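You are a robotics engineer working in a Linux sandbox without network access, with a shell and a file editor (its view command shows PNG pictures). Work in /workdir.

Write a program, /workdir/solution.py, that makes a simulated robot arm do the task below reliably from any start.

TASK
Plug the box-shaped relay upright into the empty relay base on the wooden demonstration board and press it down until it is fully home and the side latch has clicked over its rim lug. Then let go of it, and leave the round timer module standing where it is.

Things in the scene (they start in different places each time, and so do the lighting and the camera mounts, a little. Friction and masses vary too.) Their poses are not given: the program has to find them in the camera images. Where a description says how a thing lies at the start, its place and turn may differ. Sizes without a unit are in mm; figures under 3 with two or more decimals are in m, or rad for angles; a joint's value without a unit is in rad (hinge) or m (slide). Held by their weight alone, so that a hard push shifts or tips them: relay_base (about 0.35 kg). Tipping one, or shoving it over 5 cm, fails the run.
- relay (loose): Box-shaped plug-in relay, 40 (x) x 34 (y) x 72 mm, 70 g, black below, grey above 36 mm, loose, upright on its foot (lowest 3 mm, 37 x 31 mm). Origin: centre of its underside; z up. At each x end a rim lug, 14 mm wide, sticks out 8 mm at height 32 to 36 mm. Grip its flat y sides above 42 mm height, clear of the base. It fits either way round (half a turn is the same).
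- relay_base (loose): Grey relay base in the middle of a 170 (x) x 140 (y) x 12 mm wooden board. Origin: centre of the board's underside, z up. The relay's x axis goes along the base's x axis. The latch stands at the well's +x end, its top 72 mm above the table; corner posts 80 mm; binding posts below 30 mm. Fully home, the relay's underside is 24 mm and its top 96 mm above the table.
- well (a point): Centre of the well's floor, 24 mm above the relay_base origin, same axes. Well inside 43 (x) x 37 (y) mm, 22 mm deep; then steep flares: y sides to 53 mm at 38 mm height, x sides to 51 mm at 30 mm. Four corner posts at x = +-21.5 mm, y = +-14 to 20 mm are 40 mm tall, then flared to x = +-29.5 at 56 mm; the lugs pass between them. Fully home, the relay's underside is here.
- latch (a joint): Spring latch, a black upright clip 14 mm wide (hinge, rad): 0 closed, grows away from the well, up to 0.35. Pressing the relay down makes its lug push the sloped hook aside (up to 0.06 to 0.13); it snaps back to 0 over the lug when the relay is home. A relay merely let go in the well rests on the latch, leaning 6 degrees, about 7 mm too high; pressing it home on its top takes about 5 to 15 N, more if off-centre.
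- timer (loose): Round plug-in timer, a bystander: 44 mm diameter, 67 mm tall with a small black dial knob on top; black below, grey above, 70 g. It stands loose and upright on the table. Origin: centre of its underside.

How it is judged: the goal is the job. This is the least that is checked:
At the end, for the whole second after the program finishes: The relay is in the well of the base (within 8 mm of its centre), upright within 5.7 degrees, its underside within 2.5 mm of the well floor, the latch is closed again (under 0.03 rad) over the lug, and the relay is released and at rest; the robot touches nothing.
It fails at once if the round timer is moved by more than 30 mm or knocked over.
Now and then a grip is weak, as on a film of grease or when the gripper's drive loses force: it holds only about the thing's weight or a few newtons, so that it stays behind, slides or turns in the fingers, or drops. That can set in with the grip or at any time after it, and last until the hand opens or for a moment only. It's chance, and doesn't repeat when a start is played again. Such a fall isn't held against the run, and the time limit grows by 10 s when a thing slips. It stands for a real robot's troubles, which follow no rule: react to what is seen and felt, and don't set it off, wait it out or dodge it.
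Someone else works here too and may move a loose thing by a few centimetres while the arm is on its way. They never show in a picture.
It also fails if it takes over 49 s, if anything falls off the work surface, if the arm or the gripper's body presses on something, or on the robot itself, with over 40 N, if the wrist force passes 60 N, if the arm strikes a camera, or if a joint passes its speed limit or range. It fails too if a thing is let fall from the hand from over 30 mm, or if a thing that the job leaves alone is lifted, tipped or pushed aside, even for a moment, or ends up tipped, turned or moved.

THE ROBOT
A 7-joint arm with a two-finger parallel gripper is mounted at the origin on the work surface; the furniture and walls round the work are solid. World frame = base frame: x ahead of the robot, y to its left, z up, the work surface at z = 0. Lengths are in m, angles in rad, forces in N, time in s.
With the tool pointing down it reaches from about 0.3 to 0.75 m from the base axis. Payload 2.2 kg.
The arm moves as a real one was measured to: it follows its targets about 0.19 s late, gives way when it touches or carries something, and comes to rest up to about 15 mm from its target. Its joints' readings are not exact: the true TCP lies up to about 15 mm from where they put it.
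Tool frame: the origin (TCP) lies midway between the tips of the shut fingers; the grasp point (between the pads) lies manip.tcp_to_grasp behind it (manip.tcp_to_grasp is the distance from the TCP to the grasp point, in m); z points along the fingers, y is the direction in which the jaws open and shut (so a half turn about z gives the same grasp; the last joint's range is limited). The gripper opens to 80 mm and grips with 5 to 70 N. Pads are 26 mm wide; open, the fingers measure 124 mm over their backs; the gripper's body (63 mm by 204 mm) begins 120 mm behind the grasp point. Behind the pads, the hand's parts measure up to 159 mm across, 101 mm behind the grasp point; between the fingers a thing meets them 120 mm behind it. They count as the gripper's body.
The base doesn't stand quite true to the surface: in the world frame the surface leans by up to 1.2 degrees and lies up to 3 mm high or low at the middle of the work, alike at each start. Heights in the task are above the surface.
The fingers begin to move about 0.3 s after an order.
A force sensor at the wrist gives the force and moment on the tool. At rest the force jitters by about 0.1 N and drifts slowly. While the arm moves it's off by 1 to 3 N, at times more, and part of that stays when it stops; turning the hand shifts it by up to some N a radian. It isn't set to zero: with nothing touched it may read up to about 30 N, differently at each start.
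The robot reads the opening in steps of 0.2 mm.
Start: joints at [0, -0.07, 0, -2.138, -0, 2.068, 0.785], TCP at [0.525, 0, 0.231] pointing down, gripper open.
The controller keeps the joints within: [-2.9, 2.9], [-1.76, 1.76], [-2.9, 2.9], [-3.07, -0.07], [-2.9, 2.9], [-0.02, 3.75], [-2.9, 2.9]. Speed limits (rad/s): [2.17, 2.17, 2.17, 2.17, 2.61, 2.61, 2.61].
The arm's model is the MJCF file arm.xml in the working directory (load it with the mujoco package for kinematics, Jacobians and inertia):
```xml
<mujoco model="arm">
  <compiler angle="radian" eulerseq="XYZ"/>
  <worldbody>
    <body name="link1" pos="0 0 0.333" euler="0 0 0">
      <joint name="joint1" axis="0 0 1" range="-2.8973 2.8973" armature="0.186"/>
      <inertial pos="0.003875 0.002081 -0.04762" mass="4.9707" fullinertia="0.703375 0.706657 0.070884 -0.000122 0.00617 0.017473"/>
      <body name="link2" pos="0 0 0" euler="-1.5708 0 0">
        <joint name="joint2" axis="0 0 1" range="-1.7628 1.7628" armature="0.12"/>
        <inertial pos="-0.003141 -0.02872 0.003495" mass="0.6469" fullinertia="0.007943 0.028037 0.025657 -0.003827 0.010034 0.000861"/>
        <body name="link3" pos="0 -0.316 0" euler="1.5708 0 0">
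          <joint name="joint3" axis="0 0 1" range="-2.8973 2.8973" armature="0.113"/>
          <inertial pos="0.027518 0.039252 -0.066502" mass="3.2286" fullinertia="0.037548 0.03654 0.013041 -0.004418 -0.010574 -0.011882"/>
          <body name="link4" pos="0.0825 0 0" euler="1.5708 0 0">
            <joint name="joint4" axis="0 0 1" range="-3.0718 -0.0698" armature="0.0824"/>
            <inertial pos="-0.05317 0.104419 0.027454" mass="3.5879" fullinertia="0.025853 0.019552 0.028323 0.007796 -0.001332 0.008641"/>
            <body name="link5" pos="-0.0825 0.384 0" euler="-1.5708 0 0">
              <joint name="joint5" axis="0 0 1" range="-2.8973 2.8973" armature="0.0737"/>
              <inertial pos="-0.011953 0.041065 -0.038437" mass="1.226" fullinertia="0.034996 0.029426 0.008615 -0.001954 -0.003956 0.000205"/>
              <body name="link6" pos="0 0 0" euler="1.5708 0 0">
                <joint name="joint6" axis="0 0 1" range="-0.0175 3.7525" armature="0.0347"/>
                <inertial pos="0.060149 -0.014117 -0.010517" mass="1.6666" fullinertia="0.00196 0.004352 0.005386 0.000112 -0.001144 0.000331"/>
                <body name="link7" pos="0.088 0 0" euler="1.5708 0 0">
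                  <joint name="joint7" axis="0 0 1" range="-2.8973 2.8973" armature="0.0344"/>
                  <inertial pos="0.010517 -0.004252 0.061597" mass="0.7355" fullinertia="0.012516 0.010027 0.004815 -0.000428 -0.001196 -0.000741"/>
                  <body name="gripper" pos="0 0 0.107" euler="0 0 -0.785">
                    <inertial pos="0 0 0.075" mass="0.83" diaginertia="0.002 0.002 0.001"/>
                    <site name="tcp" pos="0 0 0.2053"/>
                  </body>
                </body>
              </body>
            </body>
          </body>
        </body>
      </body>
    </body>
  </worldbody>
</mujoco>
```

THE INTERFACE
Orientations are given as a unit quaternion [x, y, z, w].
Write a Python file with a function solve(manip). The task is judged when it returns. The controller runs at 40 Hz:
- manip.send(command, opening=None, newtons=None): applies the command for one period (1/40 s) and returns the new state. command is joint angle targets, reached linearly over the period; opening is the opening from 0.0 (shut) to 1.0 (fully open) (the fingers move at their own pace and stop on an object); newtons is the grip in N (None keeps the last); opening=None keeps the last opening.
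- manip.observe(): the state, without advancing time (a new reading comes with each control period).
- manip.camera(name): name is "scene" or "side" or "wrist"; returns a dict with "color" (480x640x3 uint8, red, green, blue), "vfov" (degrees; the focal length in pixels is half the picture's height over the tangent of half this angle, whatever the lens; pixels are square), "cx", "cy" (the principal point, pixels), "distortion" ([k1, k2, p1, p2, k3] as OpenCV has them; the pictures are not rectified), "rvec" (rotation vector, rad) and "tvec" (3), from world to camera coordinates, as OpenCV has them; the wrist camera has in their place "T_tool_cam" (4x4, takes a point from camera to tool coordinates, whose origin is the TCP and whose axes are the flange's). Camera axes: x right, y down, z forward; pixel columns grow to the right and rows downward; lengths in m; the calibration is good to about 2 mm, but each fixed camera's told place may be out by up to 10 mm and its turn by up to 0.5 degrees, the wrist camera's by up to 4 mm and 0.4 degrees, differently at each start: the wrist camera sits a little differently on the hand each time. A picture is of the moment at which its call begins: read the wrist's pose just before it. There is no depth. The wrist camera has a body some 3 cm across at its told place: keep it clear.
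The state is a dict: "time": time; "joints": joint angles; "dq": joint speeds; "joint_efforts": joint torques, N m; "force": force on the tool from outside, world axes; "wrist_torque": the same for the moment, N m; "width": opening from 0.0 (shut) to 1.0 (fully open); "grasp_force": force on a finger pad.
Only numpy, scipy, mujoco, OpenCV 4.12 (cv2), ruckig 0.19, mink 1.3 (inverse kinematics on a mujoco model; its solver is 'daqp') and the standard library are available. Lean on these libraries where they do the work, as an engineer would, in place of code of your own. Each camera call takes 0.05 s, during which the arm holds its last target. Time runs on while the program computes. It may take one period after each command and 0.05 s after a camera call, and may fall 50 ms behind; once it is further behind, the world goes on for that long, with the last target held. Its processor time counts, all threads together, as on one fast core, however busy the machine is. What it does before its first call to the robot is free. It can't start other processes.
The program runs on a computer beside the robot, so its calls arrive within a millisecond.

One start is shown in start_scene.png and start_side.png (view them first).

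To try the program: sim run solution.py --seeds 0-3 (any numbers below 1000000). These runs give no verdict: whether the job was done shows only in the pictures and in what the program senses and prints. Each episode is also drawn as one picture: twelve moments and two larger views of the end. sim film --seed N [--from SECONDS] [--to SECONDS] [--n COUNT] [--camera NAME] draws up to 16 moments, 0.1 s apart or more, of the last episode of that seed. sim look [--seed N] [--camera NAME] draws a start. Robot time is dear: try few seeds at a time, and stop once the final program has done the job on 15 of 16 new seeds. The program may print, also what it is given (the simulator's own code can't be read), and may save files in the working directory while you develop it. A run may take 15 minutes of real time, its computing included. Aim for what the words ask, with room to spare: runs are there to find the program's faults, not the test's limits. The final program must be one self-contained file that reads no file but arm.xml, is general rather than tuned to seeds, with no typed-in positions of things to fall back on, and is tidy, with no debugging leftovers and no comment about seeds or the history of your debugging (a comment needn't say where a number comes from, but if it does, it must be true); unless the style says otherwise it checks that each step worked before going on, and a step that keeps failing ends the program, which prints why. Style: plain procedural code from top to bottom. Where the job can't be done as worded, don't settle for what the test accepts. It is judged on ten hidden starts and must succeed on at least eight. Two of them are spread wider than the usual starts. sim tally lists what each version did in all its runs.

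View /workdir/start_scene.png

View /workdir/start_side.png

```bash
cd /workdir; ls -la; sim --help; sim run --help; sim look --help; sim film --help; nproc; python -V
```

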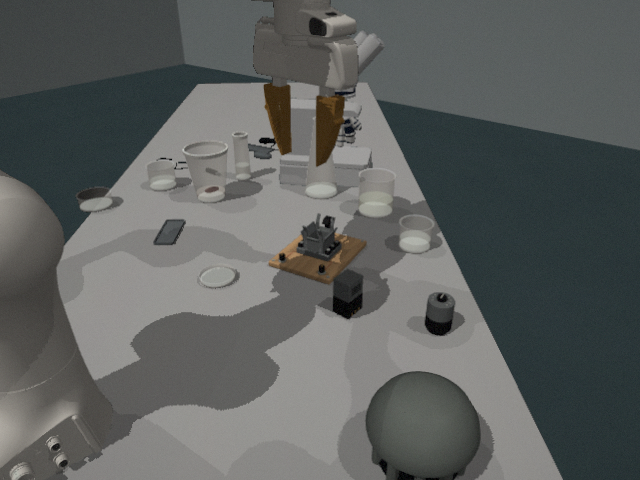

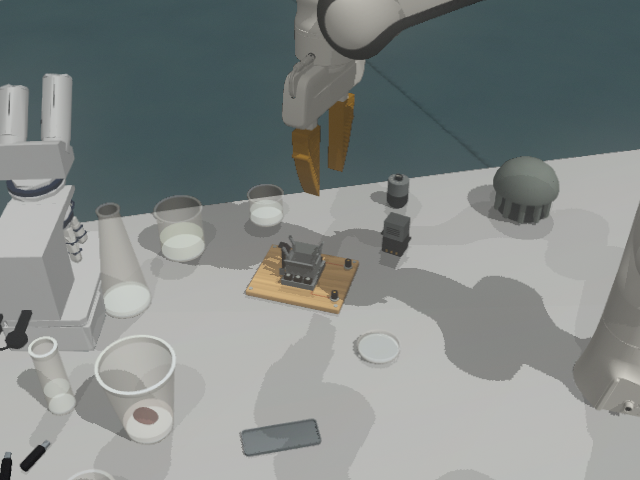

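```text
total 760
drwxr-xr-x  3 agent agent   4096 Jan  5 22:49 .
drwxr-xr-x 23 root  root    4096 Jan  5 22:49 ..
-rw-r--r--  1 agent agent   2538 Jan  1  1970 arm.xml
drwxr-xr-x  2 agent agent   4096 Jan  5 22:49 pics
-rw-r--r--  1 agent agent 448514 Jan  1  1970 start_scene.png
-rw-r--r--  1 agent agent 309220 Jan  1  1970 start_side.png
usage: sim [-h] {run,look,film,tally} ...

positional arguments:
  {run,look,film,tally}

options:
  -h, --help            show this help message and exit
usage: sim run [-h] [--seeds SEEDS] [--film] program

positional arguments:
  program

options:
  -h, --help     show this help message and exit
  --seeds SEEDS
  --film
usage: sim look [-h] [--seed SEED] [--camera CAMERA]

options:
  -h, --help       show this help message and exit
  --seed SEED
  --camera CAMERA
usage: sim film [-h] [--seed SEED] [--from START] [--to STOP] [--n N]
                [--camera CAMERA]

options:
  -h, --help       show this help message and exit
  --seed SEED
  --from START
  --to STOP
  --n N
  --camera CAMERA
4
Python 3.13.15
```

```bash
cd /workdir; for s in 0 1 2 3 4 5; do for c in scene side wrist; do sim look --seed $s --camera $c; done; done; ls pics; sim tally
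```

```text
picture: /workdir/pics/look_1.png
picture: /workdir/pics/look_2.png
picture: /workdir/pics/look_3.png
picture: /workdir/pics/look_4.png
picture: /workdir/pics/look_5.png
picture: /workdir/pics/look_6.png
picture: /workdir/pics/look_7.png
picture: /workdir/pics/look_8.png
picture: /workdir/pics/look_9.png
picture: /workdir/pics/look_10.png
picture: /workdir/pics/look_11.png
picture: /workdir/pics/look_12.png
picture: /workdir/pics/look_13.png
picture: /workdir/pics/look_14.png
picture: /workdir/pics/look_15.png
picture: /workdir/pics/look_16.png
picture: /workdir/pics/look_17.png
picture: /workdir/pics/look_18.png
look_1.png
look_10.png
look_11.png
look_12.png
look_13.png
look_14.png
look_15.png
look_16.png
look_17.png
look_18.png
look_2.png
look_3.png
look_4.png
look_5.png
look_6.png
look_7.png
look_8.png
look_9.png
no runs yet
```

```bash
cd /workdir; mkdir -p dev; python -c "
import cv2,numpy as np
im=[cv2.imread(f'pics/look_{i}.png') for i in range(1,19)]
print(im[0].shape)
for k in range(2):
  cv2.imwrite(f'dev/m{k}.png',np.vstack([np.hstack(im[9*k+3*r:9*k+3*r+3]) for r in range(3)]))
"
```

View /workdir/dev/m0.png

View /workdir/dev/m1.png

```text
(480, 640, 3)
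```

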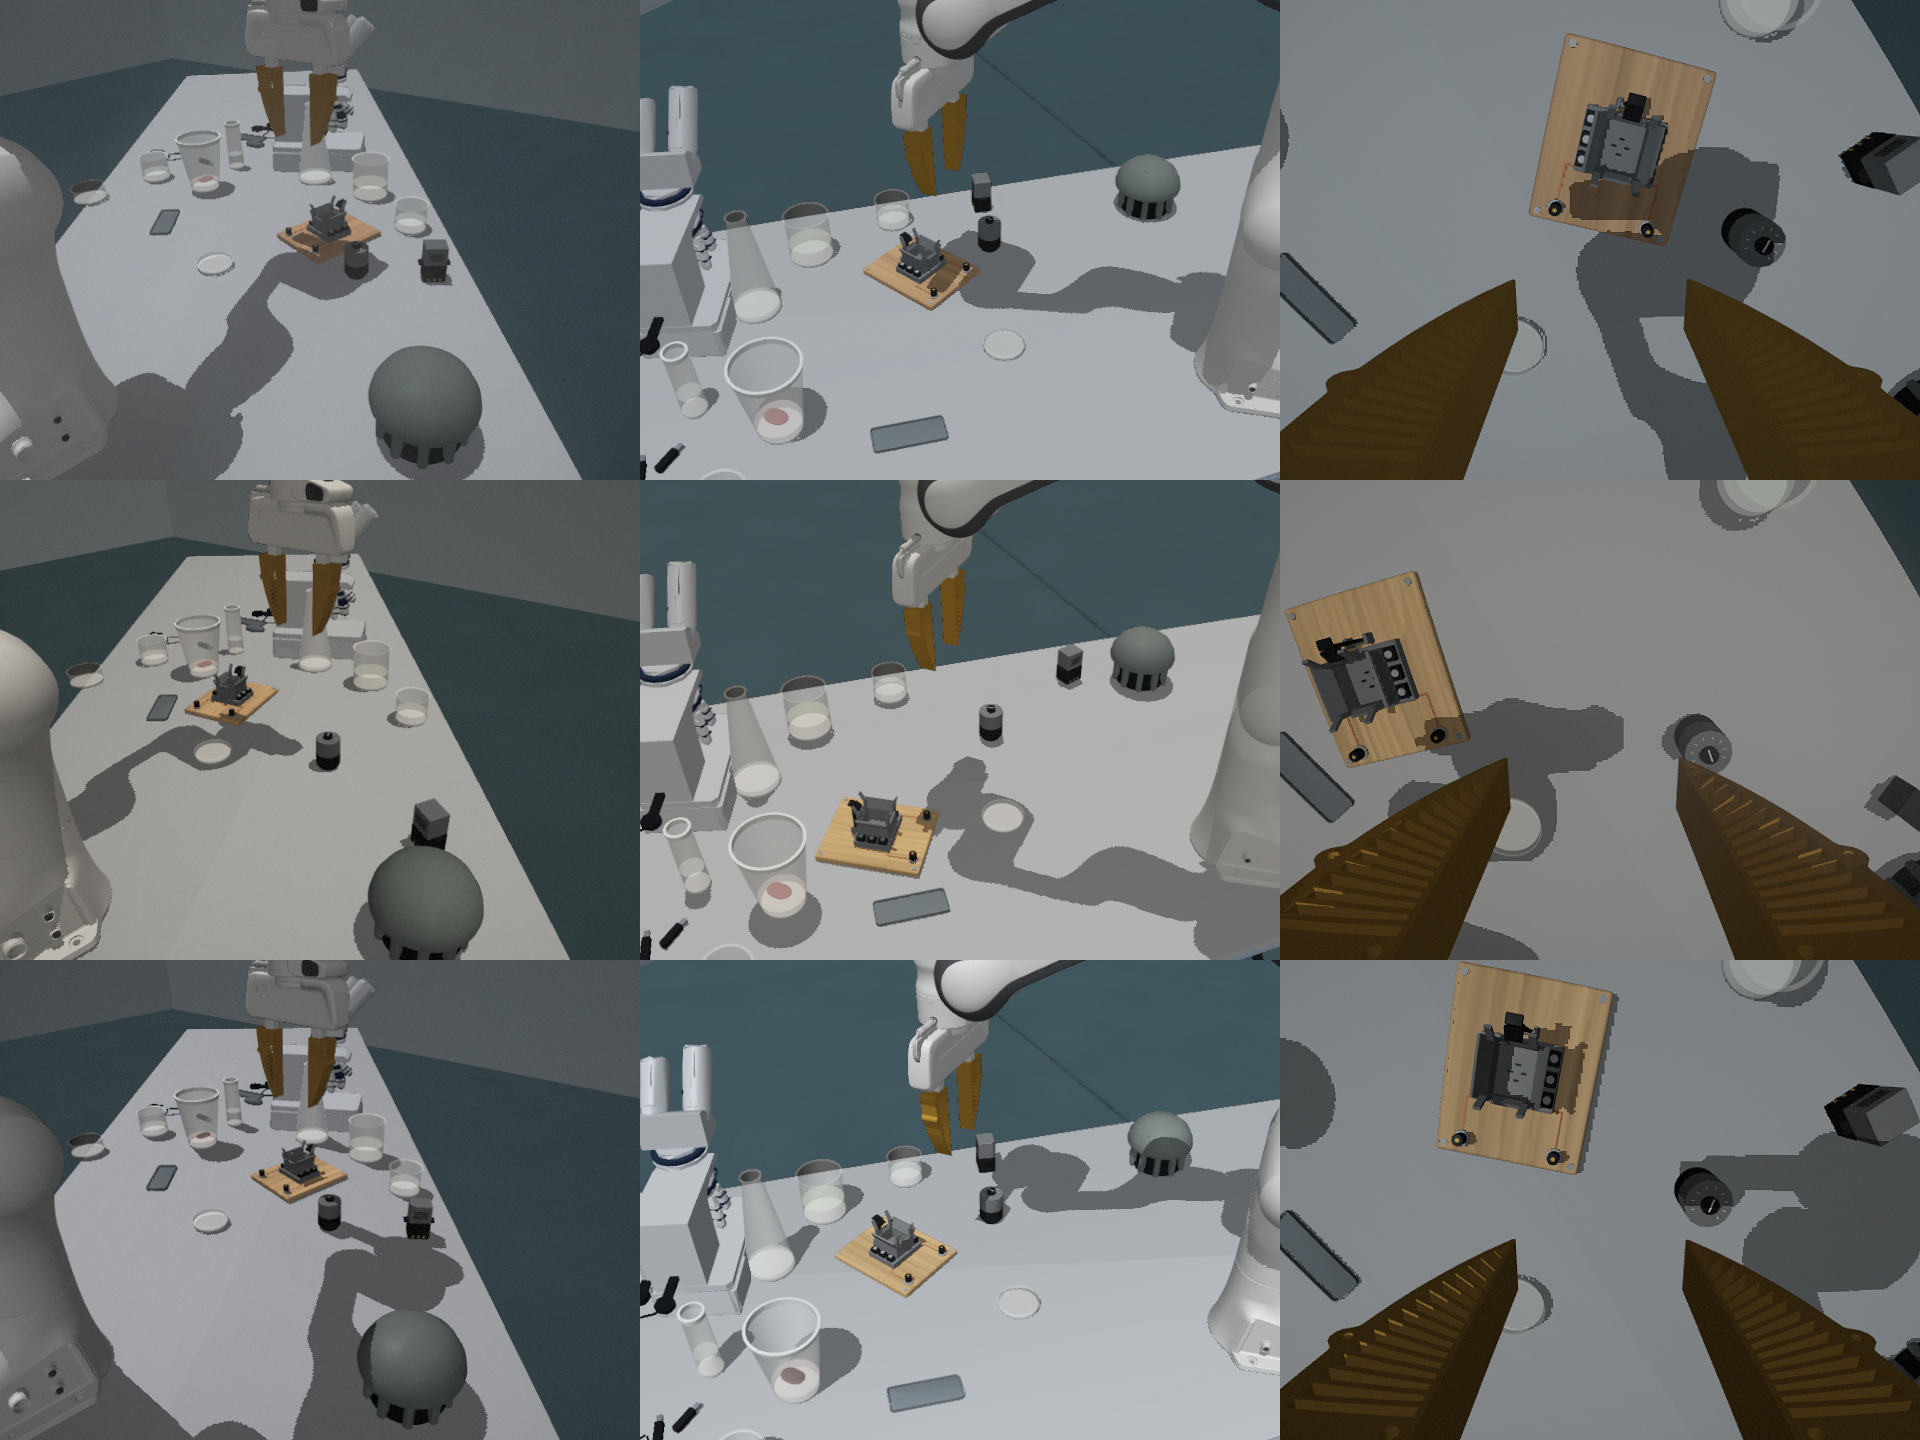

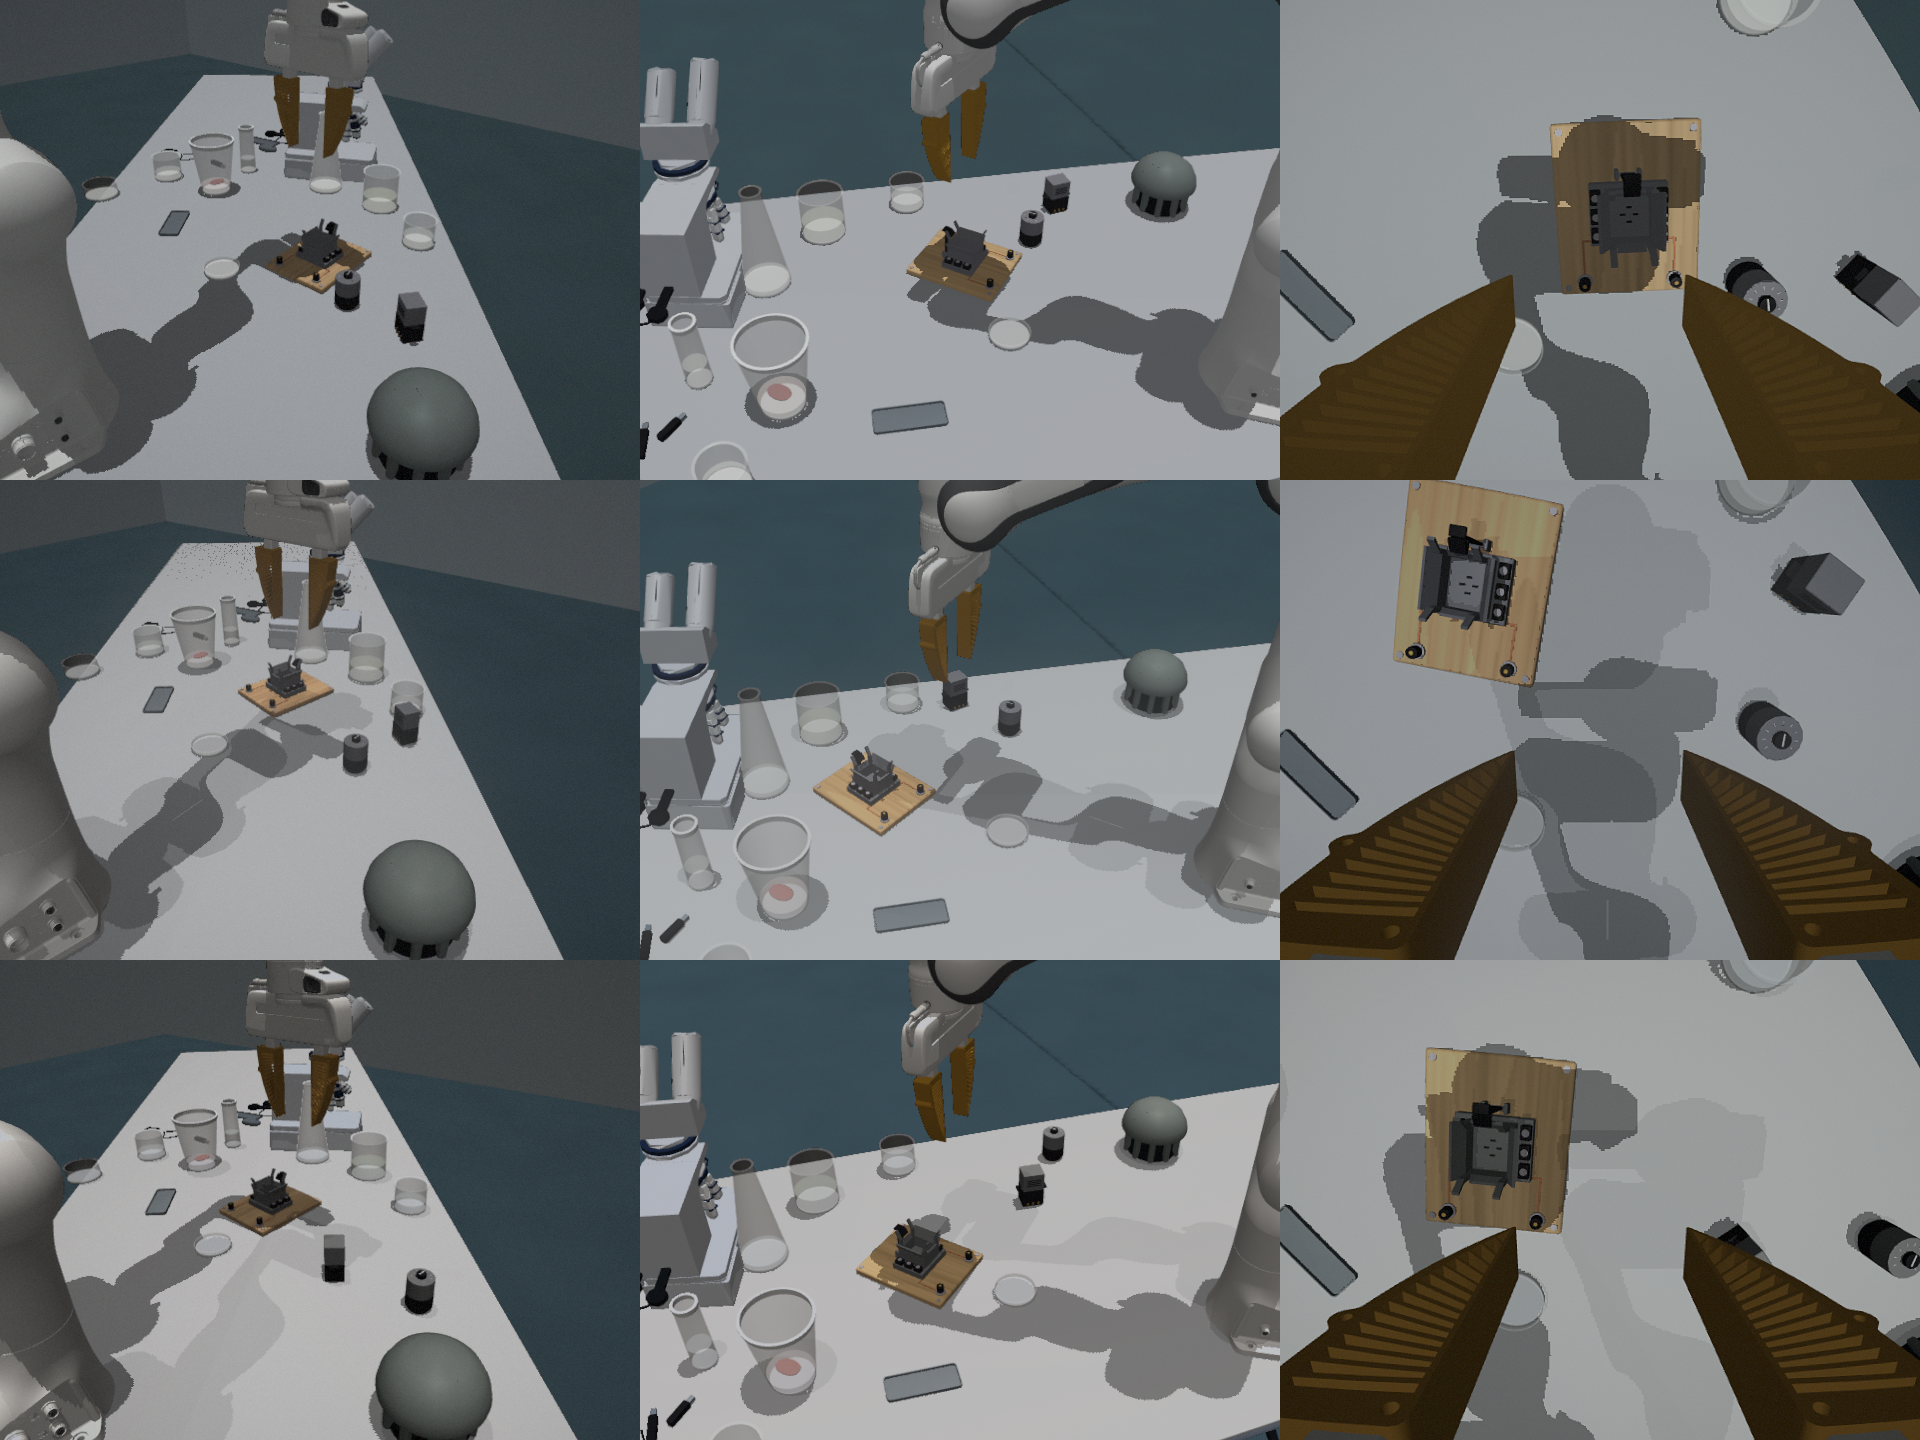

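```bash
cd /workdir; cat > dev/p0.py <<'E'
import pickle,time,numpy as np,os
def solve(manip):
    s=manip.observe(); print(s, manip.tcp_to_grasp)
    d={n:manip.camera(n) for n in('scene','side','wrist')}
    for n in d: print(n,{k:v for k,v in d[n].items() if k!='color'})
    i=len([f for f in os.listdir('dev') if f.startswith('st')])
    pickle.dump((s,d),open(f'dev/st{i}.pkl','wb'))
E
sim run dev/p0.py --seeds 0; ls dev pics
```

```text
seed 0: ran (1.45 s)
  peaks (forces smoothed over 0.04 s; joint_speed as a share of its limit): {'wrist_N': 0.06, 'joint_speed': 0.0}
  printed:
    {'time': 0.0, 'joints': array([-2.42741101e-05, -6.97388175e-02,  3.39332207e-05, -2.13897212e+00,
            8.44102417e-08,  2.06782671e+00,  7.85033550e-01]), 'dq': array([-1.28723154e-03, -2.63975575e-04, -1.29619727e-03, -1.37836107e-04,
            5.99924677e-05,  2.53015132e-03,  3.95051595e-04]), 'joint_efforts': array([ -0.57425262, -28.20405953,  -0.5973139 ,  22.70992765,
             0.54576898,   2.38970064,   0.06285226]), 'force': array([  5.97002165,  11.67122677, -19.5618611 ]), 'wrist_torque': array([ 0.20105391, -0.16672076, -0.03993137]), 'grasp_force': 0.0, 'width': 1.0000372670807454} 0.0189
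    scene {'vfov': 51.53040484090425, 'cx': 326.2109983323956, 'cy': 239.8262727896439, 'distortion': array([-0.02398822,  0.        ,  0.        ,  0.        ,  0.        ]), 'rvec': array([ 1.89482752, -0.97972908,  0.51410323]), 'tvec': array([-0.35192399,  0.23645782,  0.66075192])}
    side {'vfov': 36.5144409009159, 'cx': 325.19789350148835, 'cy': 241.54522836559605, 'distortion': array([-0.15491167,  0.        ,  0.        ,  0.        ,  0.        ]), 'rvec': array([ 0.56598952, -2.58217817,  1.25338726]), 'tvec': array([0.43709454, 0.19078555, 1.13314515])}
    wrist {'vfov': 59.62550783791593, 'cx': 316.24616156644646, 'cy': 242.49112450947442, 'distortion': array([-0.08700598,  0.        ,  0.        ,  0.        ,  0.        ]), 'T_tool_cam': array([[-1.55328898e-04, -9.64104750e-01, -2.65522142e-01,
             7.93193234e-02],
           [ 9.99999987e-01, -1.61631310e-04,  1.88540779e-06,
            -1.08717249e-03],
           [-4.47344221e-05, -2.65522138e-01,  9.64104762e-01,
            -1.84376319e-01],
           [ 0.00000000e+00,  0.00000000e+00,  0.00000000e+00,
             1.00000000e+00]])}
1 run
dev:
m0.png
m1.png
p0.py
st0.pkl

pics:
look_1.png
look_10.png
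look_11.png
look_12.png
look_13.png
look_14.png
look_15.png
look_16.png
look_17.png
look_18.png
look_2.png
look_3.png
look_4.png
look_5.png
look_6.png
look_7.png
look_8.png
look_9.png
```

```bash
cd /workdir; cat > dev/t0.py <<'E'
import pickle,numpy as np,cv2
s,d=pickle.load(open('dev/st0.pkl','rb'))
def ray(c,u,v):
    f=240/np.tan(np.radians(c['vfov'])/2);K=np.array([[f,0,c['cx']],[0,f,c['cy']],[0,0,1]])
    n=cv2.undistortPoints(np.array([[[u,v]]],float),K,c['distortion'])[0,0]
    R=cv2.Rodrigues(c['rvec'])[0];r=R.T@np.r_[n,1];return -R.T@c['tvec'],r/np.linalg.norm(r)
def tri(a,b):
    A=0;B=0
    for o,r in (ray(d['scene'],*a),ray(d['side'],*b)):
        M=np.eye(3)-np.outer(r,r);A=A+M;B=B+M@o
    return np.linalg.solve(A,B).round(3)
print(ray(d['scene'],0,0)[0],ray(d['side'],0,0)[0])
for n,a,b in [('relaytop',(435,245),(341,177)),('timer',(357,247),(349,221)),('flasktop',(316,112),(96,217)),('beaker s',(411,205),(252,197)),('beaker m',(371,160),(166,213)),('beaker L',(197,139),(125,361)),('dome',(423,380),(508,175)),('petri',(215,264),(364,344)),('phone',(165,221),(270,433)),('base',(328,215),(282,255))]: print(n,tri(a,b))
im=d['wrist']['color'][:,:,::-1]
cv2.imwrite('dev/a.png',cv2.resize(im[20:290,230:640],None,fx=4,fy=4,interpolation=cv2.INTER_NEAREST))
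E
python dev/t0.py
```

View /workdir/dev/a.png

```text
[-0.14165014 -0.57226397  0.51846415] [0.04144254 0.88025072 0.85726884]
relaytop [ 0.571 -0.254  0.057]
timer [ 0.501 -0.133  0.049]
flasktop [0.808 0.188 0.181]
beaker s [ 0.71  -0.132  0.047]
beaker m [0.801 0.026 0.087]
beaker L [0.598 0.398 0.139]
dome [ 0.261 -0.388  0.063]
petri [0.366 0.111 0.001]
phone [0.419 0.335 0.008]
base [ 0.579 -0.005  0.041]
```

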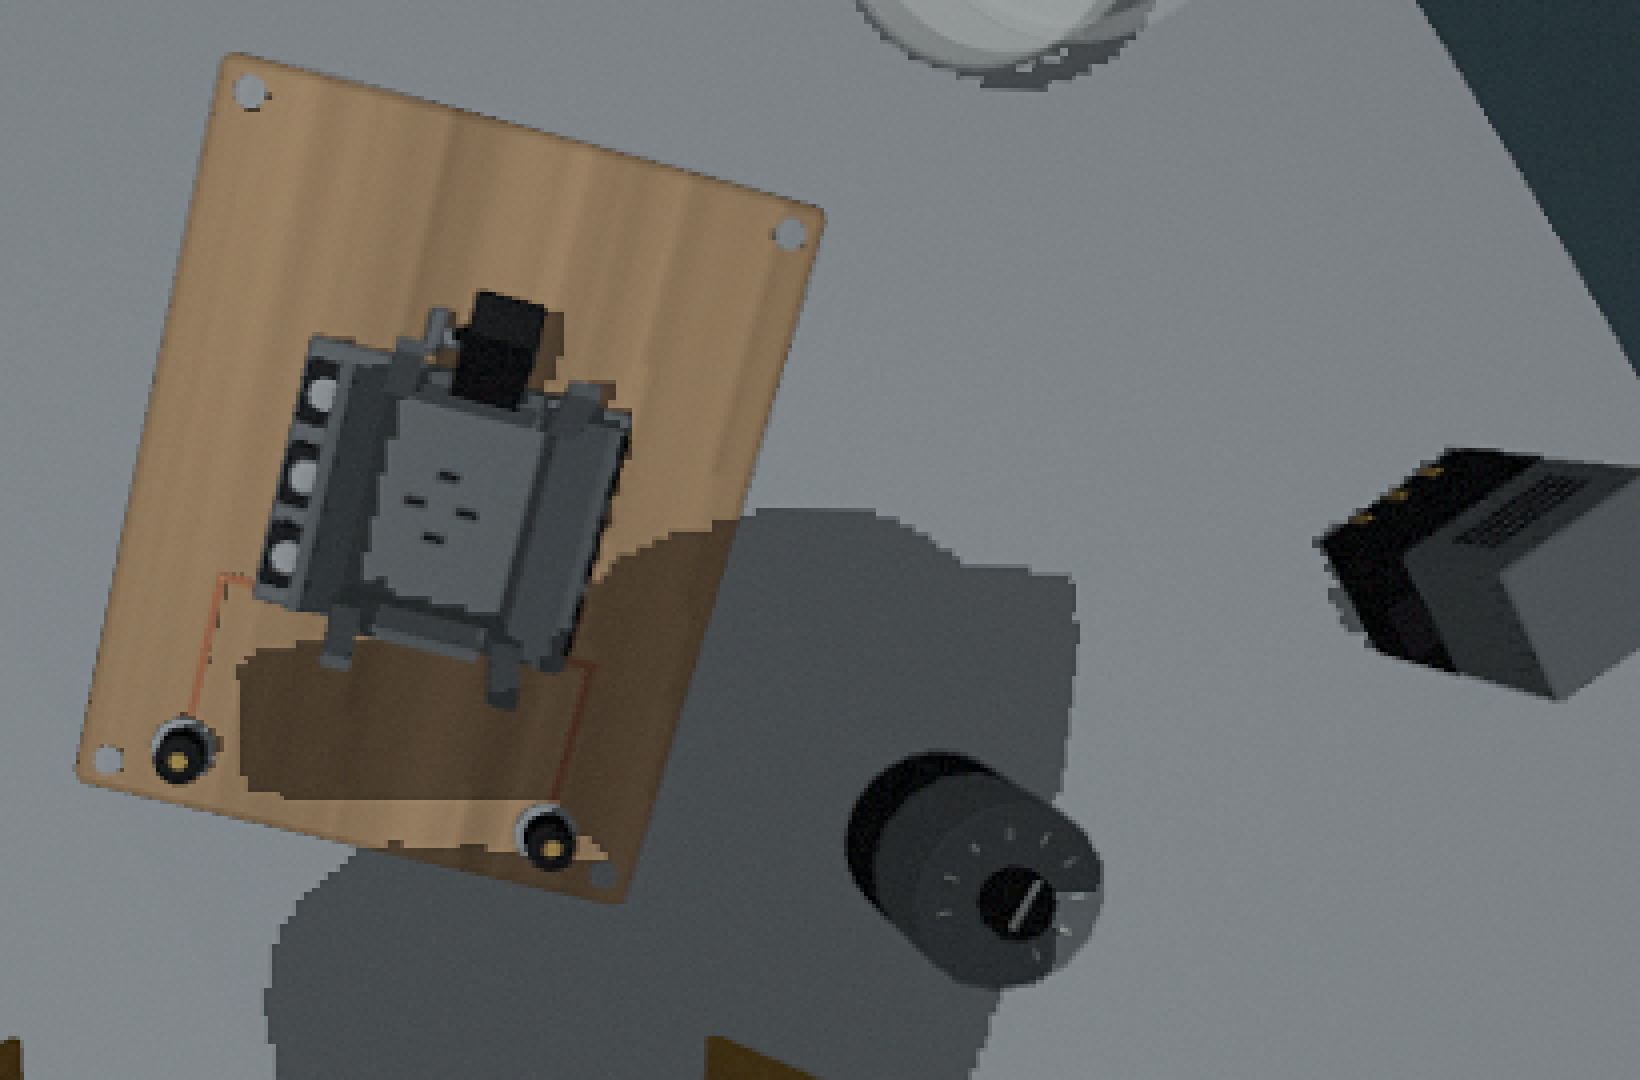

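```bash
cd /workdir; cat > dev/p1.py <<'E'
import pickle,time,numpy as np,os,mujoco
from scipy.spatial.transform import Rotation as Rot
M=mujoco.MjModel.from_xml_path('arm.xml');D=mujoco.MjData(M)
Q0=np.array([0,-0.07,0,-2.138,0,2.068,0.785])
def fk(q):
    D.qpos[:]=q;mujoco.mj_kinematics(M,D);mujoco.mj_comPos(M,D)
    J=np.zeros((6,7));mujoco.mj_jacSite(M,D,J[:3],J[3:],0)
    return D.site_xpos[0].copy(),D.site_xmat[0].reshape(3,3).copy(),J
def ik(p,R,q):
    q=q.copy()
    for i in range(4):
        a,b,J=fk(q);e=np.r_[p-a,Rot.from_matrix(R@b.T).as_rotvec()]
        Ji=np.linalg.pinv(J);q+=Ji@e+(np.eye(7)-Ji@J)@(Q0-q)*0.02
    return q
def down(y): return Rot.from_euler('z',y).as_matrix()@np.diag([1.,-1,-1])
def solve(manip):
    s=manip.observe();q=Q0.copy();log=[];pics=[]
    def send(c,**k):
        s=manip.send(c,**k);log.append((c.copy(),s));return s
    def go(p,y,T,w=0.8,**k):
        nonlocal q
        p0,R0,_=fk(q);rv=Rot.from_matrix(down(y)@R0.T).as_rotvec();n=int(T*40)
        for i in range(1,n+1):
            t=i/n;a=t**3*(10-15*t+6*t*t)
            q=ik(p0+a*(np.array(p)-p0),Rot.from_rotvec(rv*a).as_matrix()@R0,q);send(q,**k)
        for i in range(int(w*40)): s=send(q)
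        a,b,_=fk(s['joints']);print(p,((a-p)*1e3).round(1),np.degrees(Rot.from_matrix(b@down(y).T).as_rotvec()).round(2),(s['joints']-q).round(4),s['force'].round(1))
    def snap():
        s=manip.observe();pics.append((s,{n:manip.camera(n) for n in('wrist','scene','side')}))
    snap()
    go([.54,-.25,.2],0,1.5);snap()
    go([.565,-.254,.13],-.9,1.2);snap()
    go([.565,-.254,.10],-.9,.8);snap()
    go([.5,-.133,.13],-.5,1.2);snap()
    go([.579,0,.15],-.25,1.2,opening=34/80);snap()
    go([.579,0,.12],-.25,1.,opening=0);snap()
    go([.52,0,.2],0,1.)
    # slow triangle on all joints: shows the friction dead band
    for i in range(240):
        t=i/240*2;send(q+0.025*2/np.pi*np.arcsin(np.sin(2*np.pi*t)))
    for i in range(30):send(q)
    for i in range(30):send(q+0.03)
    for i in range(30):send(q)
    pickle.dump((log,pics),open('dev/p1.pkl','wb'))
E
sim run dev/p1.py --seeds 0
cat > dev/t1.py <<'E'
import pickle,numpy as np,cv2
log,pics=pickle.load(open('dev/p1.pkl','rb'))
im=[p[1]['wrist']['color'][:,:,::-1] for p in pics[1:]]
cv2.imwrite('dev/a.png',np.vstack([np.hstack(im[:3]),np.hstack(im[3:6])]))
E
python dev/t1.py; python -c "import matplotlib; print(matplotlib.__version__)"
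```

View /workdir/dev/a.png

```text
seed 0: ran (24.1 s)
  peaks (forces smoothed over 0.04 s; joint_speed as a share of its limit): {'wrist_N': 2.85, 'joint_speed': 0.49}
  printed:
    [0.54, -0.25, 0.2] [-7.3 -0.9 -2.5] [-0.84  0.54 -0.63] [ 0.0032 -0.0139 -0.001  -0.0249 -0.0226  0.0089  0.0239] [  5.9  12.  -19.9]
    [0.565, -0.254, 0.13] [-9.1  0.9 -1.8] [-0.01  0.84  1.1 ] [-0.0182 -0.0133  0.0184 -0.0197 -0.0189 -0.0047 -0.0098] [  7.8  10.6 -19.7]
    [0.565, -0.254, 0.1] [-5.4 -1.2 -1.1] [-0.1   1.06  0.62] [-0.0157  0.0001  0.0146  0.0023 -0.0202 -0.0162  0.0004] [  7.8  10.5 -19.6]
    [0.5, -0.133, 0.13] [ 0.6  2.1 -3.9] [ 0.72  0.95 -1.16] [ 0.0005  0.0202 -0.0002  0.0191  0.0145 -0.0184  0.0108] [  7.3  11.2 -19.6]
    [0.579, 0, 0.15] [-3.2  3.1 -2.8] [ 0.77 -0.62 -0.38] [-0.0028 -0.0131  0.0027 -0.0288  0.0166  0.0263 -0.004 ] [  6.7  11.7 -19.5]
    [0.579, 0, 0.12] [-5.2  2.8 -0.7] [ 0.71  0.83 -0.41] [-0.0089 -0.0026  0.0089 -0.0021  0.0137 -0.015  -0.002 ] [  6.8  11.6 -19.5]
    [0.52, 0, 0.2] [ 4.1  3.4 -3.7] [ 0.67 -0.05 -1.09] [ 0.0102  0.0151 -0.0094  0.0076  0.0136  0.0086  0.0122] [  6.   11.8 -19.4]
seed 0 drawn, picture: /workdir/pics/film_2_0.png
1 run
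Traceback (most recent call last):
  File "<string>", line 1, in <module>
    import matplotlib; print(matplotlib.__version__)
    ^^^^^^^^^^^^^^^^^
ModuleNotFoundError: No module named 'matplotlib'
```

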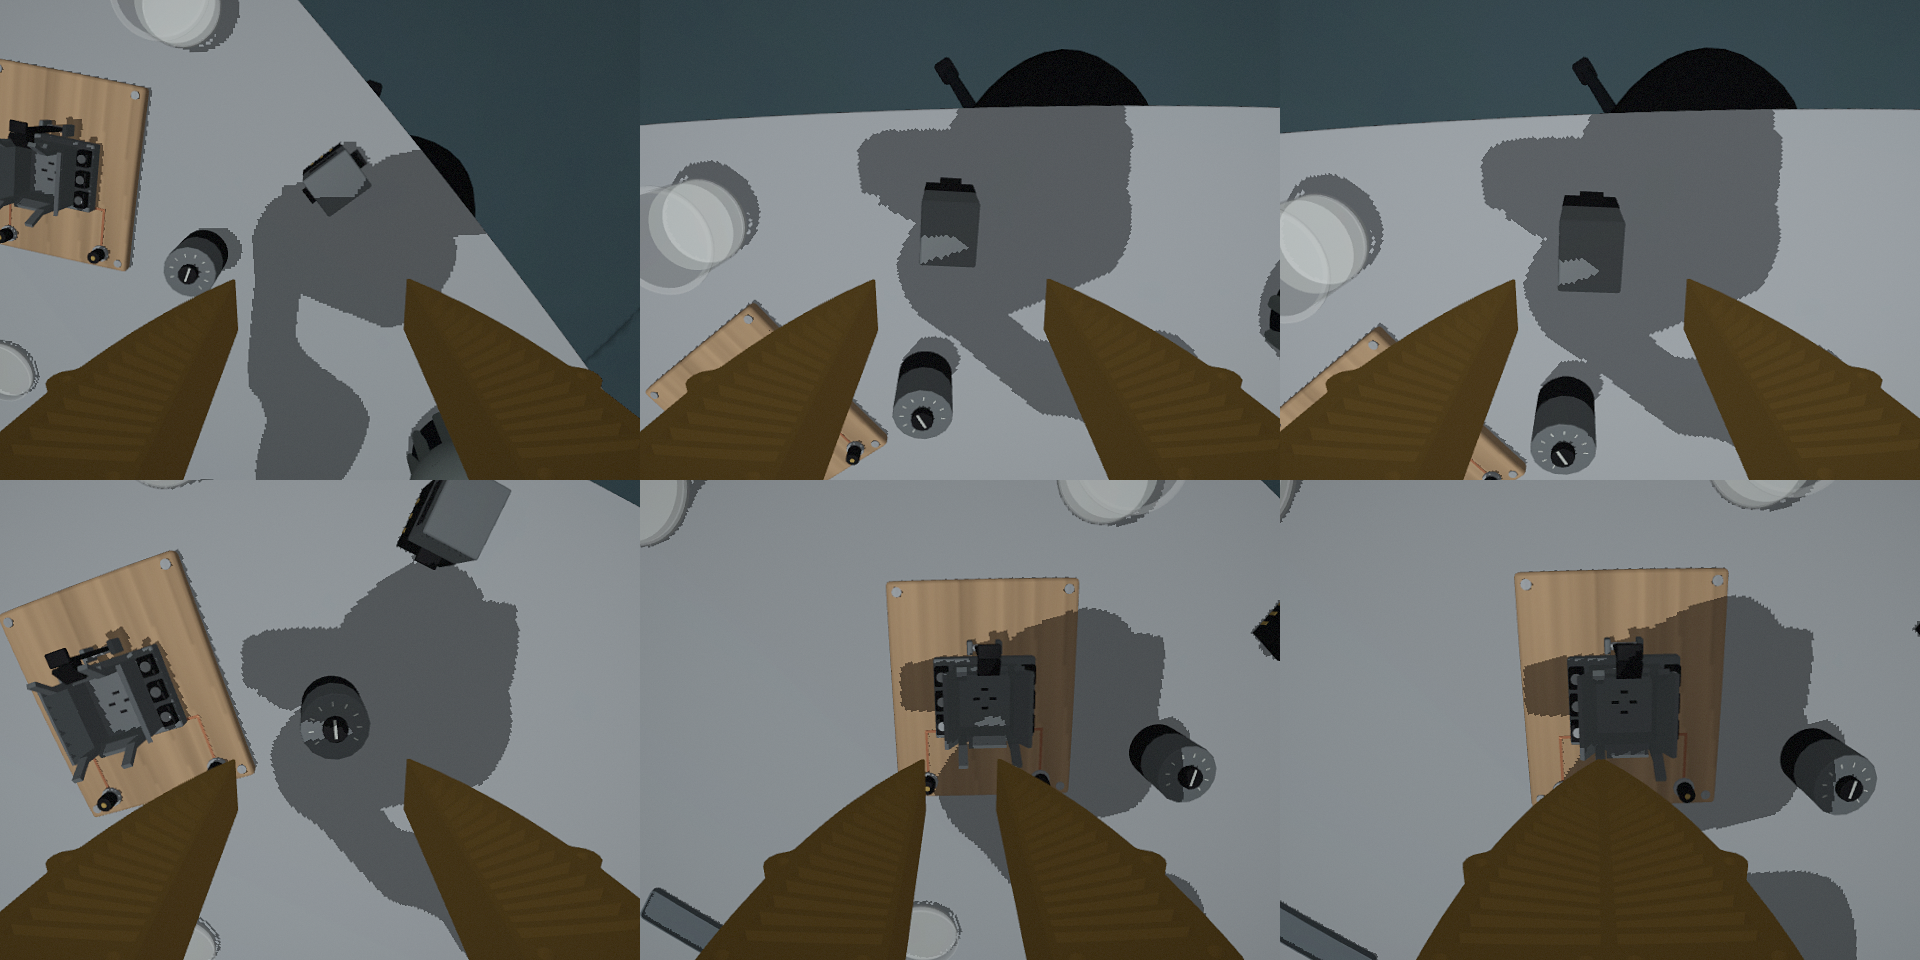

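```bash
cd /workdir; cat > dev/plot.py <<'E'
import numpy as np,cv2
COL=[(200,0,0),(0,0,220),(0,150,0),(0,140,220),(150,0,150),(120,120,0),(0,0,0)]
def plot(t,rows,fn='dev/a.png',W=1500,H=170):
    out=[]
    for name,ys in rows:
        ys=np.array(ys,float).reshape(len(t),-1);im=np.full((H,W,3),255,np.uint8);lo,hi=np.nanmin(ys),np.nanmax(ys)+1e-9
        X=lambda t:(60+(t-t0)/(t1-t0)*(W-70));t0,t1=t[0],t[-1]
        for k in np.arange(np.ceil(t0),t1): cv2.line(im,(int(X(k)),0),(int(X(k)),H),(225,)*3);cv2.putText(im,'%d'%k,(int(X(k)),H-3),0,.35,(0,0,0))
        for v in np.linspace(lo,hi,5):
            y=int(H-12-(v-lo)/(hi-lo)*(H-24));cv2.line(im,(60,y),(W,y),(235,)*3);cv2.putText(im,'%.4g'%v,(0,y+4),0,.38,(0,0,0))
        for i in range(ys.shape[1]):
            cv2.polylines(im,[np.c_[X(t),H-12-(ys[:,i]-lo)/(hi-lo)*(H-24)].astype(np.int32)],False,COL[i%7],1,cv2.LINE_AA)
        cv2.putText(im,name,(70,14),0,.5,(0,0,0));im[-1]=0;out.append(im)
    cv2.imwrite(fn,np.vstack(out))
E
cat > dev/t2.py <<'E'
import pickle,numpy as np,sys
sys.path.insert(0,'dev')
from plot import plot
log,pics=pickle.load(open('dev/p1.pkl','rb'))
c=np.array([l[0] for l in log]);q=np.array([l[1]['joints'] for l in log]);t=np.array([l[1]['time'] for l in log])
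k=slice(-340,None)
plot(t[k],[(f'j{j+1}',1e3*(np.c_[c[k,j],q[k,j]]-c[-1,j])) for j in range(7)])
plot(t,[(f'j{j+1} err, 0.19*dq',1e3*np.c_[c[:,j]-q[:,j],0.19*np.gradient(q[:,j],t)]) for j in range(7)],'dev/b.png')
print((1e3*(q[-62:-45]-q[-62])).round(1))
E
python dev/t2.py
```

View /workdir/dev/a.png

View /workdir/dev/b.png

```text
[[ 0.   0.   0.   0.   0.   0.   0. ]
 [-0.   0.  -0.  -0.  -0.  -0.1 -0. ]
 [-0.  -0.  -0.   0.  -0.  -0.1 -0. ]
 [-0.  -0.  -0.  -0.   0.  -0.  -0.1]
 [ 0.1 -0.   0.1  0.   0.   0.1 -0. ]
 [ 0.6  0.2  1.2  0.2  1.6  2.6  0.1]
 [ 1.9  1.   3.6  1.1  5.7  8.   0.6]
 [ 4.1  2.1  7.2  2.7 10.1 13.4  2. ]
 [ 7.2  3.5 11.2  4.8 13.8 17.7  4.6]
 [10.8  5.  15.2  7.2 16.6 20.9  8. ]
 [14.7  6.4 19.   9.5 18.7 23.2 11.9]
 [18.7  7.9 22.4 11.6 20.1 25.  15.9]
 [22.4  9.1 25.3 13.5 21.  26.2 19.7]
 [25.8 10.3 27.7 15.1 21.7 27.1 23.2]
 [28.7 11.2 29.5 16.3 22.  27.7 26.1]
 [31.  12.1 30.8 17.2 22.2 28.2 28.4]
 [32.7 12.8 31.7 18.  22.2 28.5 30.1]]
```

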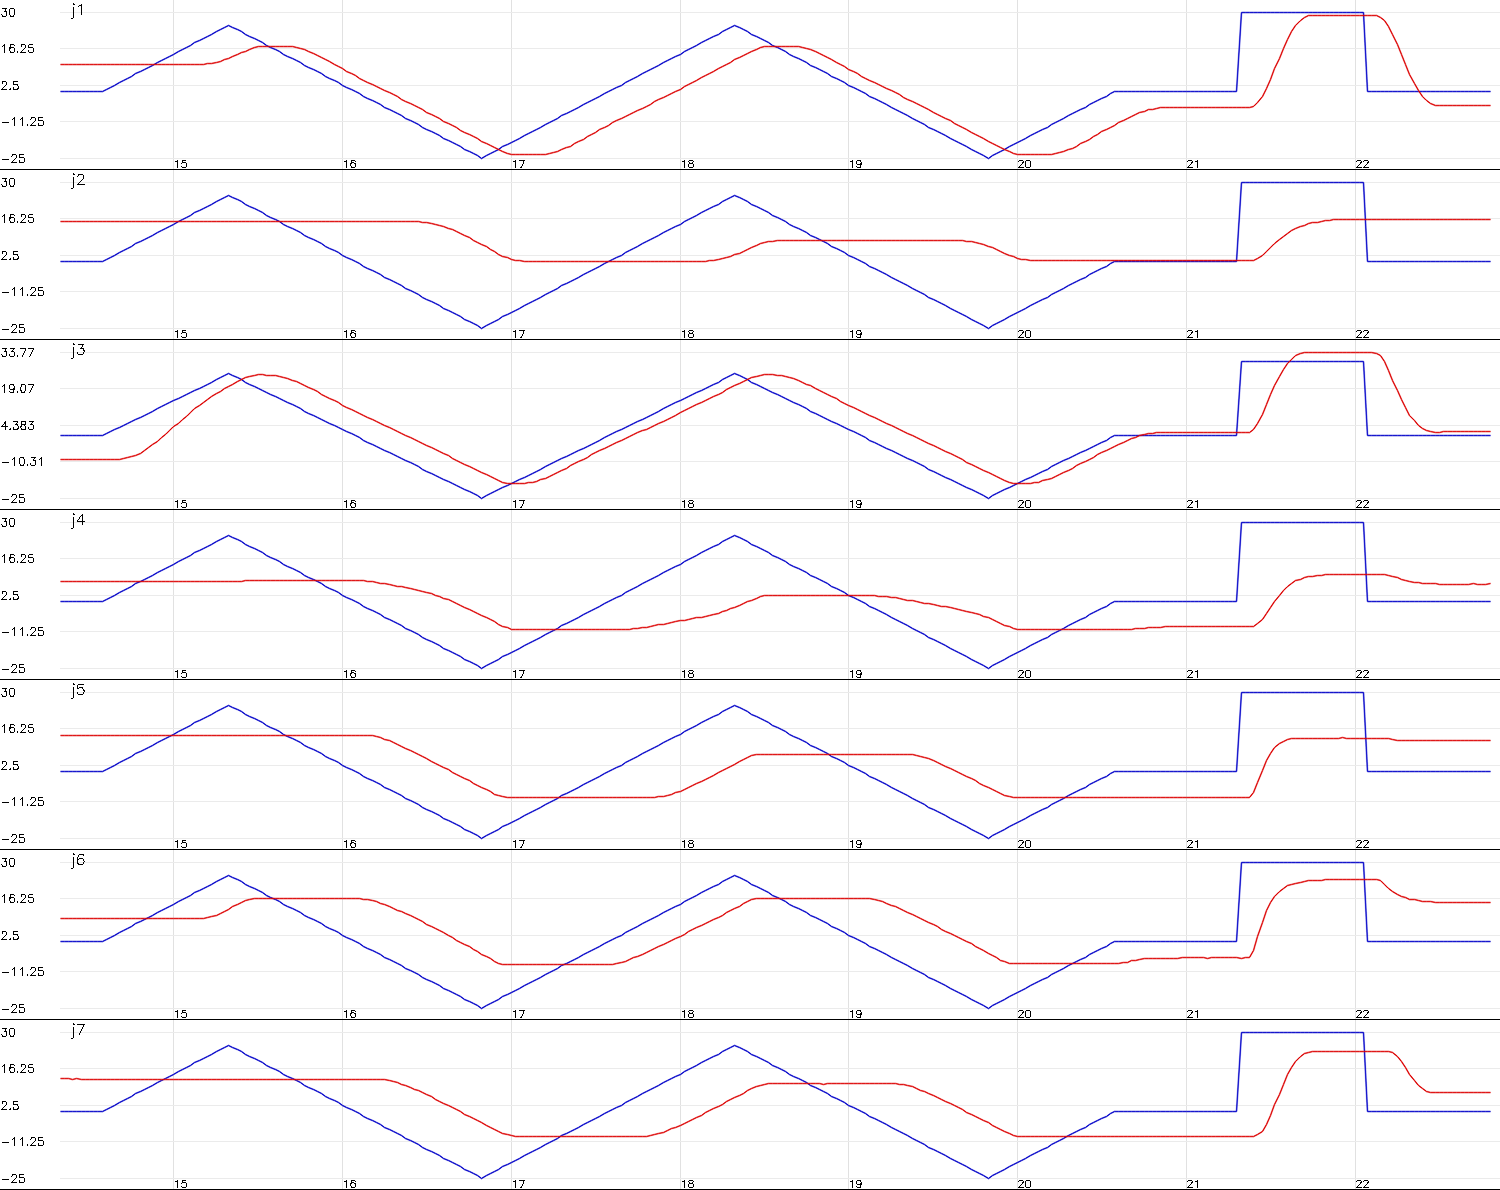

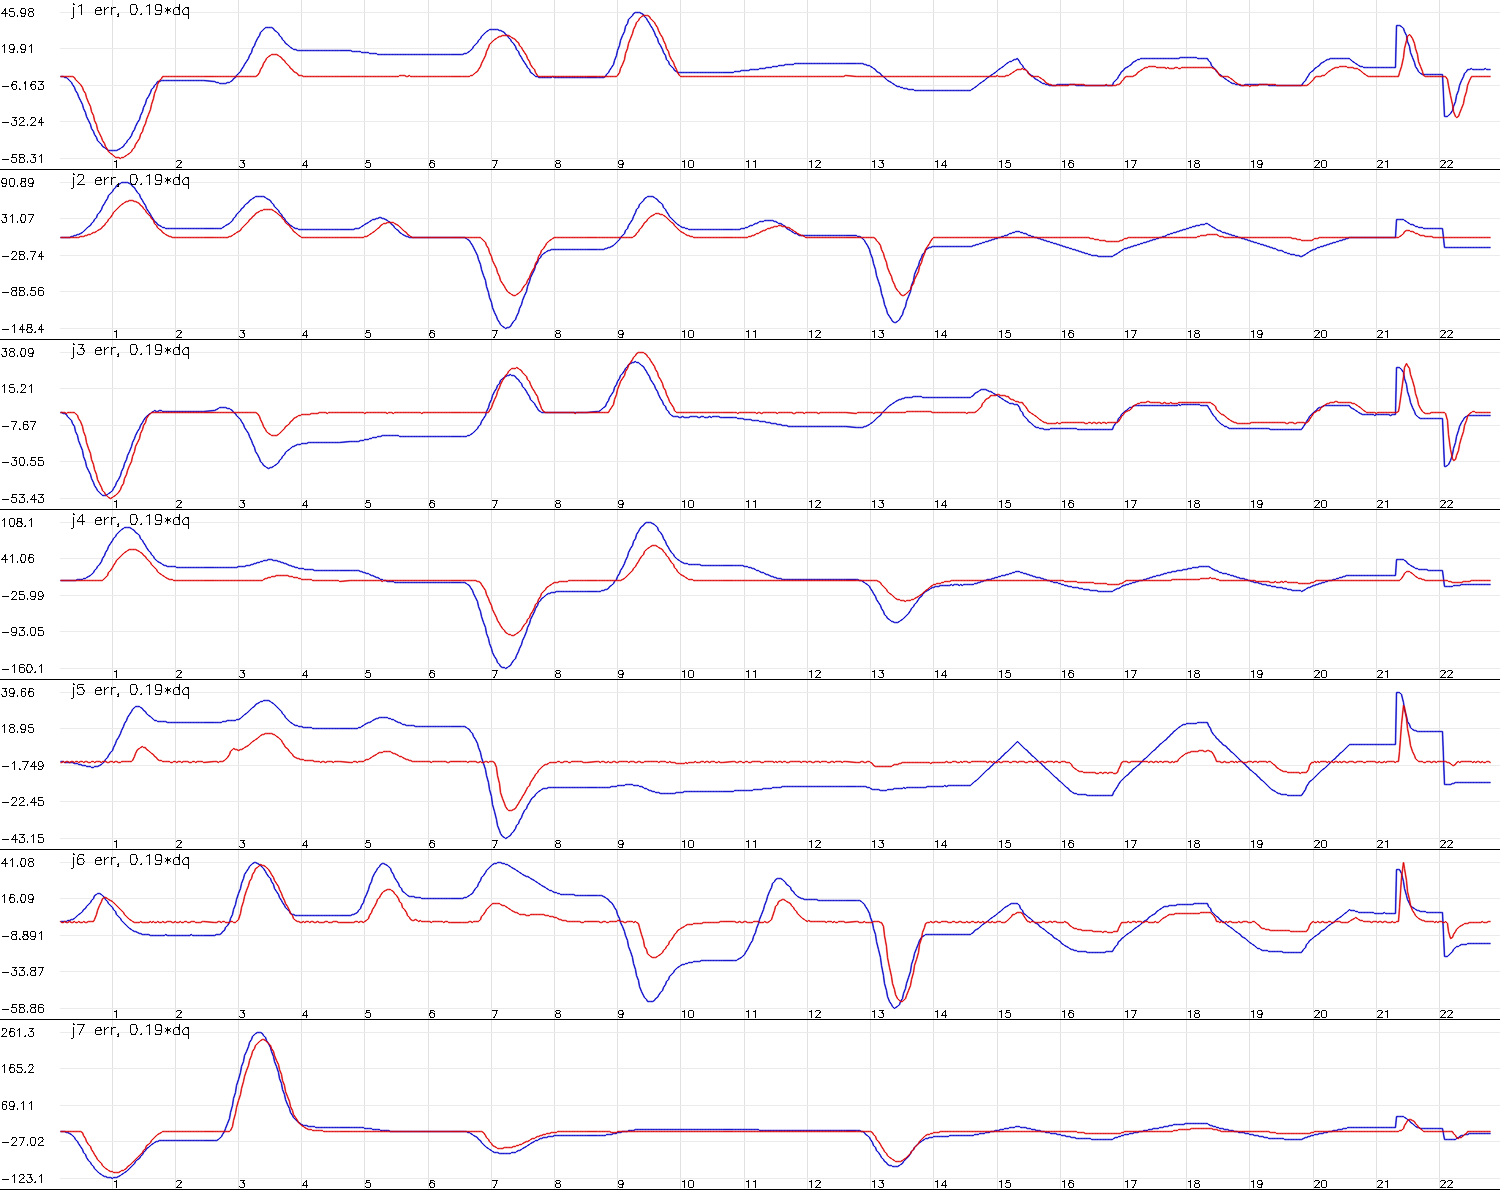

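```bash
cd /workdir; cat > dev/sur.py <<'E'
import pickle,numpy as np,mujoco
class Sur:
    def __init__(s,x,q0):
        s.M=mujoco.MjModel.from_xml_path('arm.xml');s.M.opt.gravity[:]=0;s.M.opt.timestep=.0025;s.M.opt.integrator=3
        s.M.opt.noslip_iterations=3
        s.D=mujoco.MjData(s.M);s.D.qpos[:]=q0;s.M.dof_frictionloss[:]=np.abs(x[:7])
        s.Kq=np.array([40,30,50,25,35,25,10.]);s.M.dof_damping[:]=np.array([4,6,5,5,3,2,1.])*x[9]
        s.Kx=np.r_[[x[7]*500]*3,[15]*3];s.Dx=np.r_[[37]*3,[2]*3]*x[10];s.delay=x[8]*.05;s.c=[q0.copy()]*10;s.J=np.zeros((6,7));s.ext=None;s.F=np.zeros(3)
    def send(s,c):
        s.c=s.c[1:]+[c.copy()]
        for i in range(10):
            u=8+(i+1)/10-s.delay*40;k=int(u);qd=s.c[k]+(u-k)*(s.c[min(k+1,9)]-s.c[k])
            mujoco.mj_step1(s.M,s.D);J=s.J;mujoco.mj_jacSite(s.M,s.D,J[:3],J[3:],0);e=qd-s.D.qpos
            if s.ext: s.F=s.ext(s.D.site_xpos[0],J[:3]@s.D.qvel)
            s.D.qfrc_applied[:]=s.Kq*e+J.T@(s.Kx*(J@e)-s.Dx*(J@s.D.qvel))+J[:3].T@s.F;mujoco.mj_step2(s.M,s.D)
        return s.D.qpos.copy()
if __name__=='__main__':
    from scipy.optimize import least_squares
    log,pics=pickle.load(open('dev/p1.pkl','rb'))
    c=np.array([l[0] for l in log]);q=np.array([l[1]['joints'] for l in log]);t=np.array([l[1]['time'] for l in log])
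    def res(x):
        s=Sur(x,q[0]);o=[]
        for i in range(len(c)):
            if i:
                for k in range(int(round((t[i]-t[i-1])*40))-1): s.send(c[i-1])
            o.append(s.send(c[i]))
        return (np.array(o)-q).ravel()*1e3
    r=least_squares(res,np.r_[.7,1,.6,1,.8,.3,.3,.8,1,1,1],diff_step=.02,max_nfev=12)
    print(r.x.round(3).tolist(),r.fun.reshape(-1,7).std(0));np.save('dev/sur.npy',r.x)
E
time python dev/sur.py
```

```text
[0.783, 0.961, 0.603, 0.575, 1.024, 0.634, 0.428, 0.691, 1.248, 1.109, 1.138] [2.60456471 1.57516488 1.90117343 2.61918249 2.31693506 3.53766693
 1.99775224]

real	0m26.180s
user	0m27.607s
sys	0m0.192s
```

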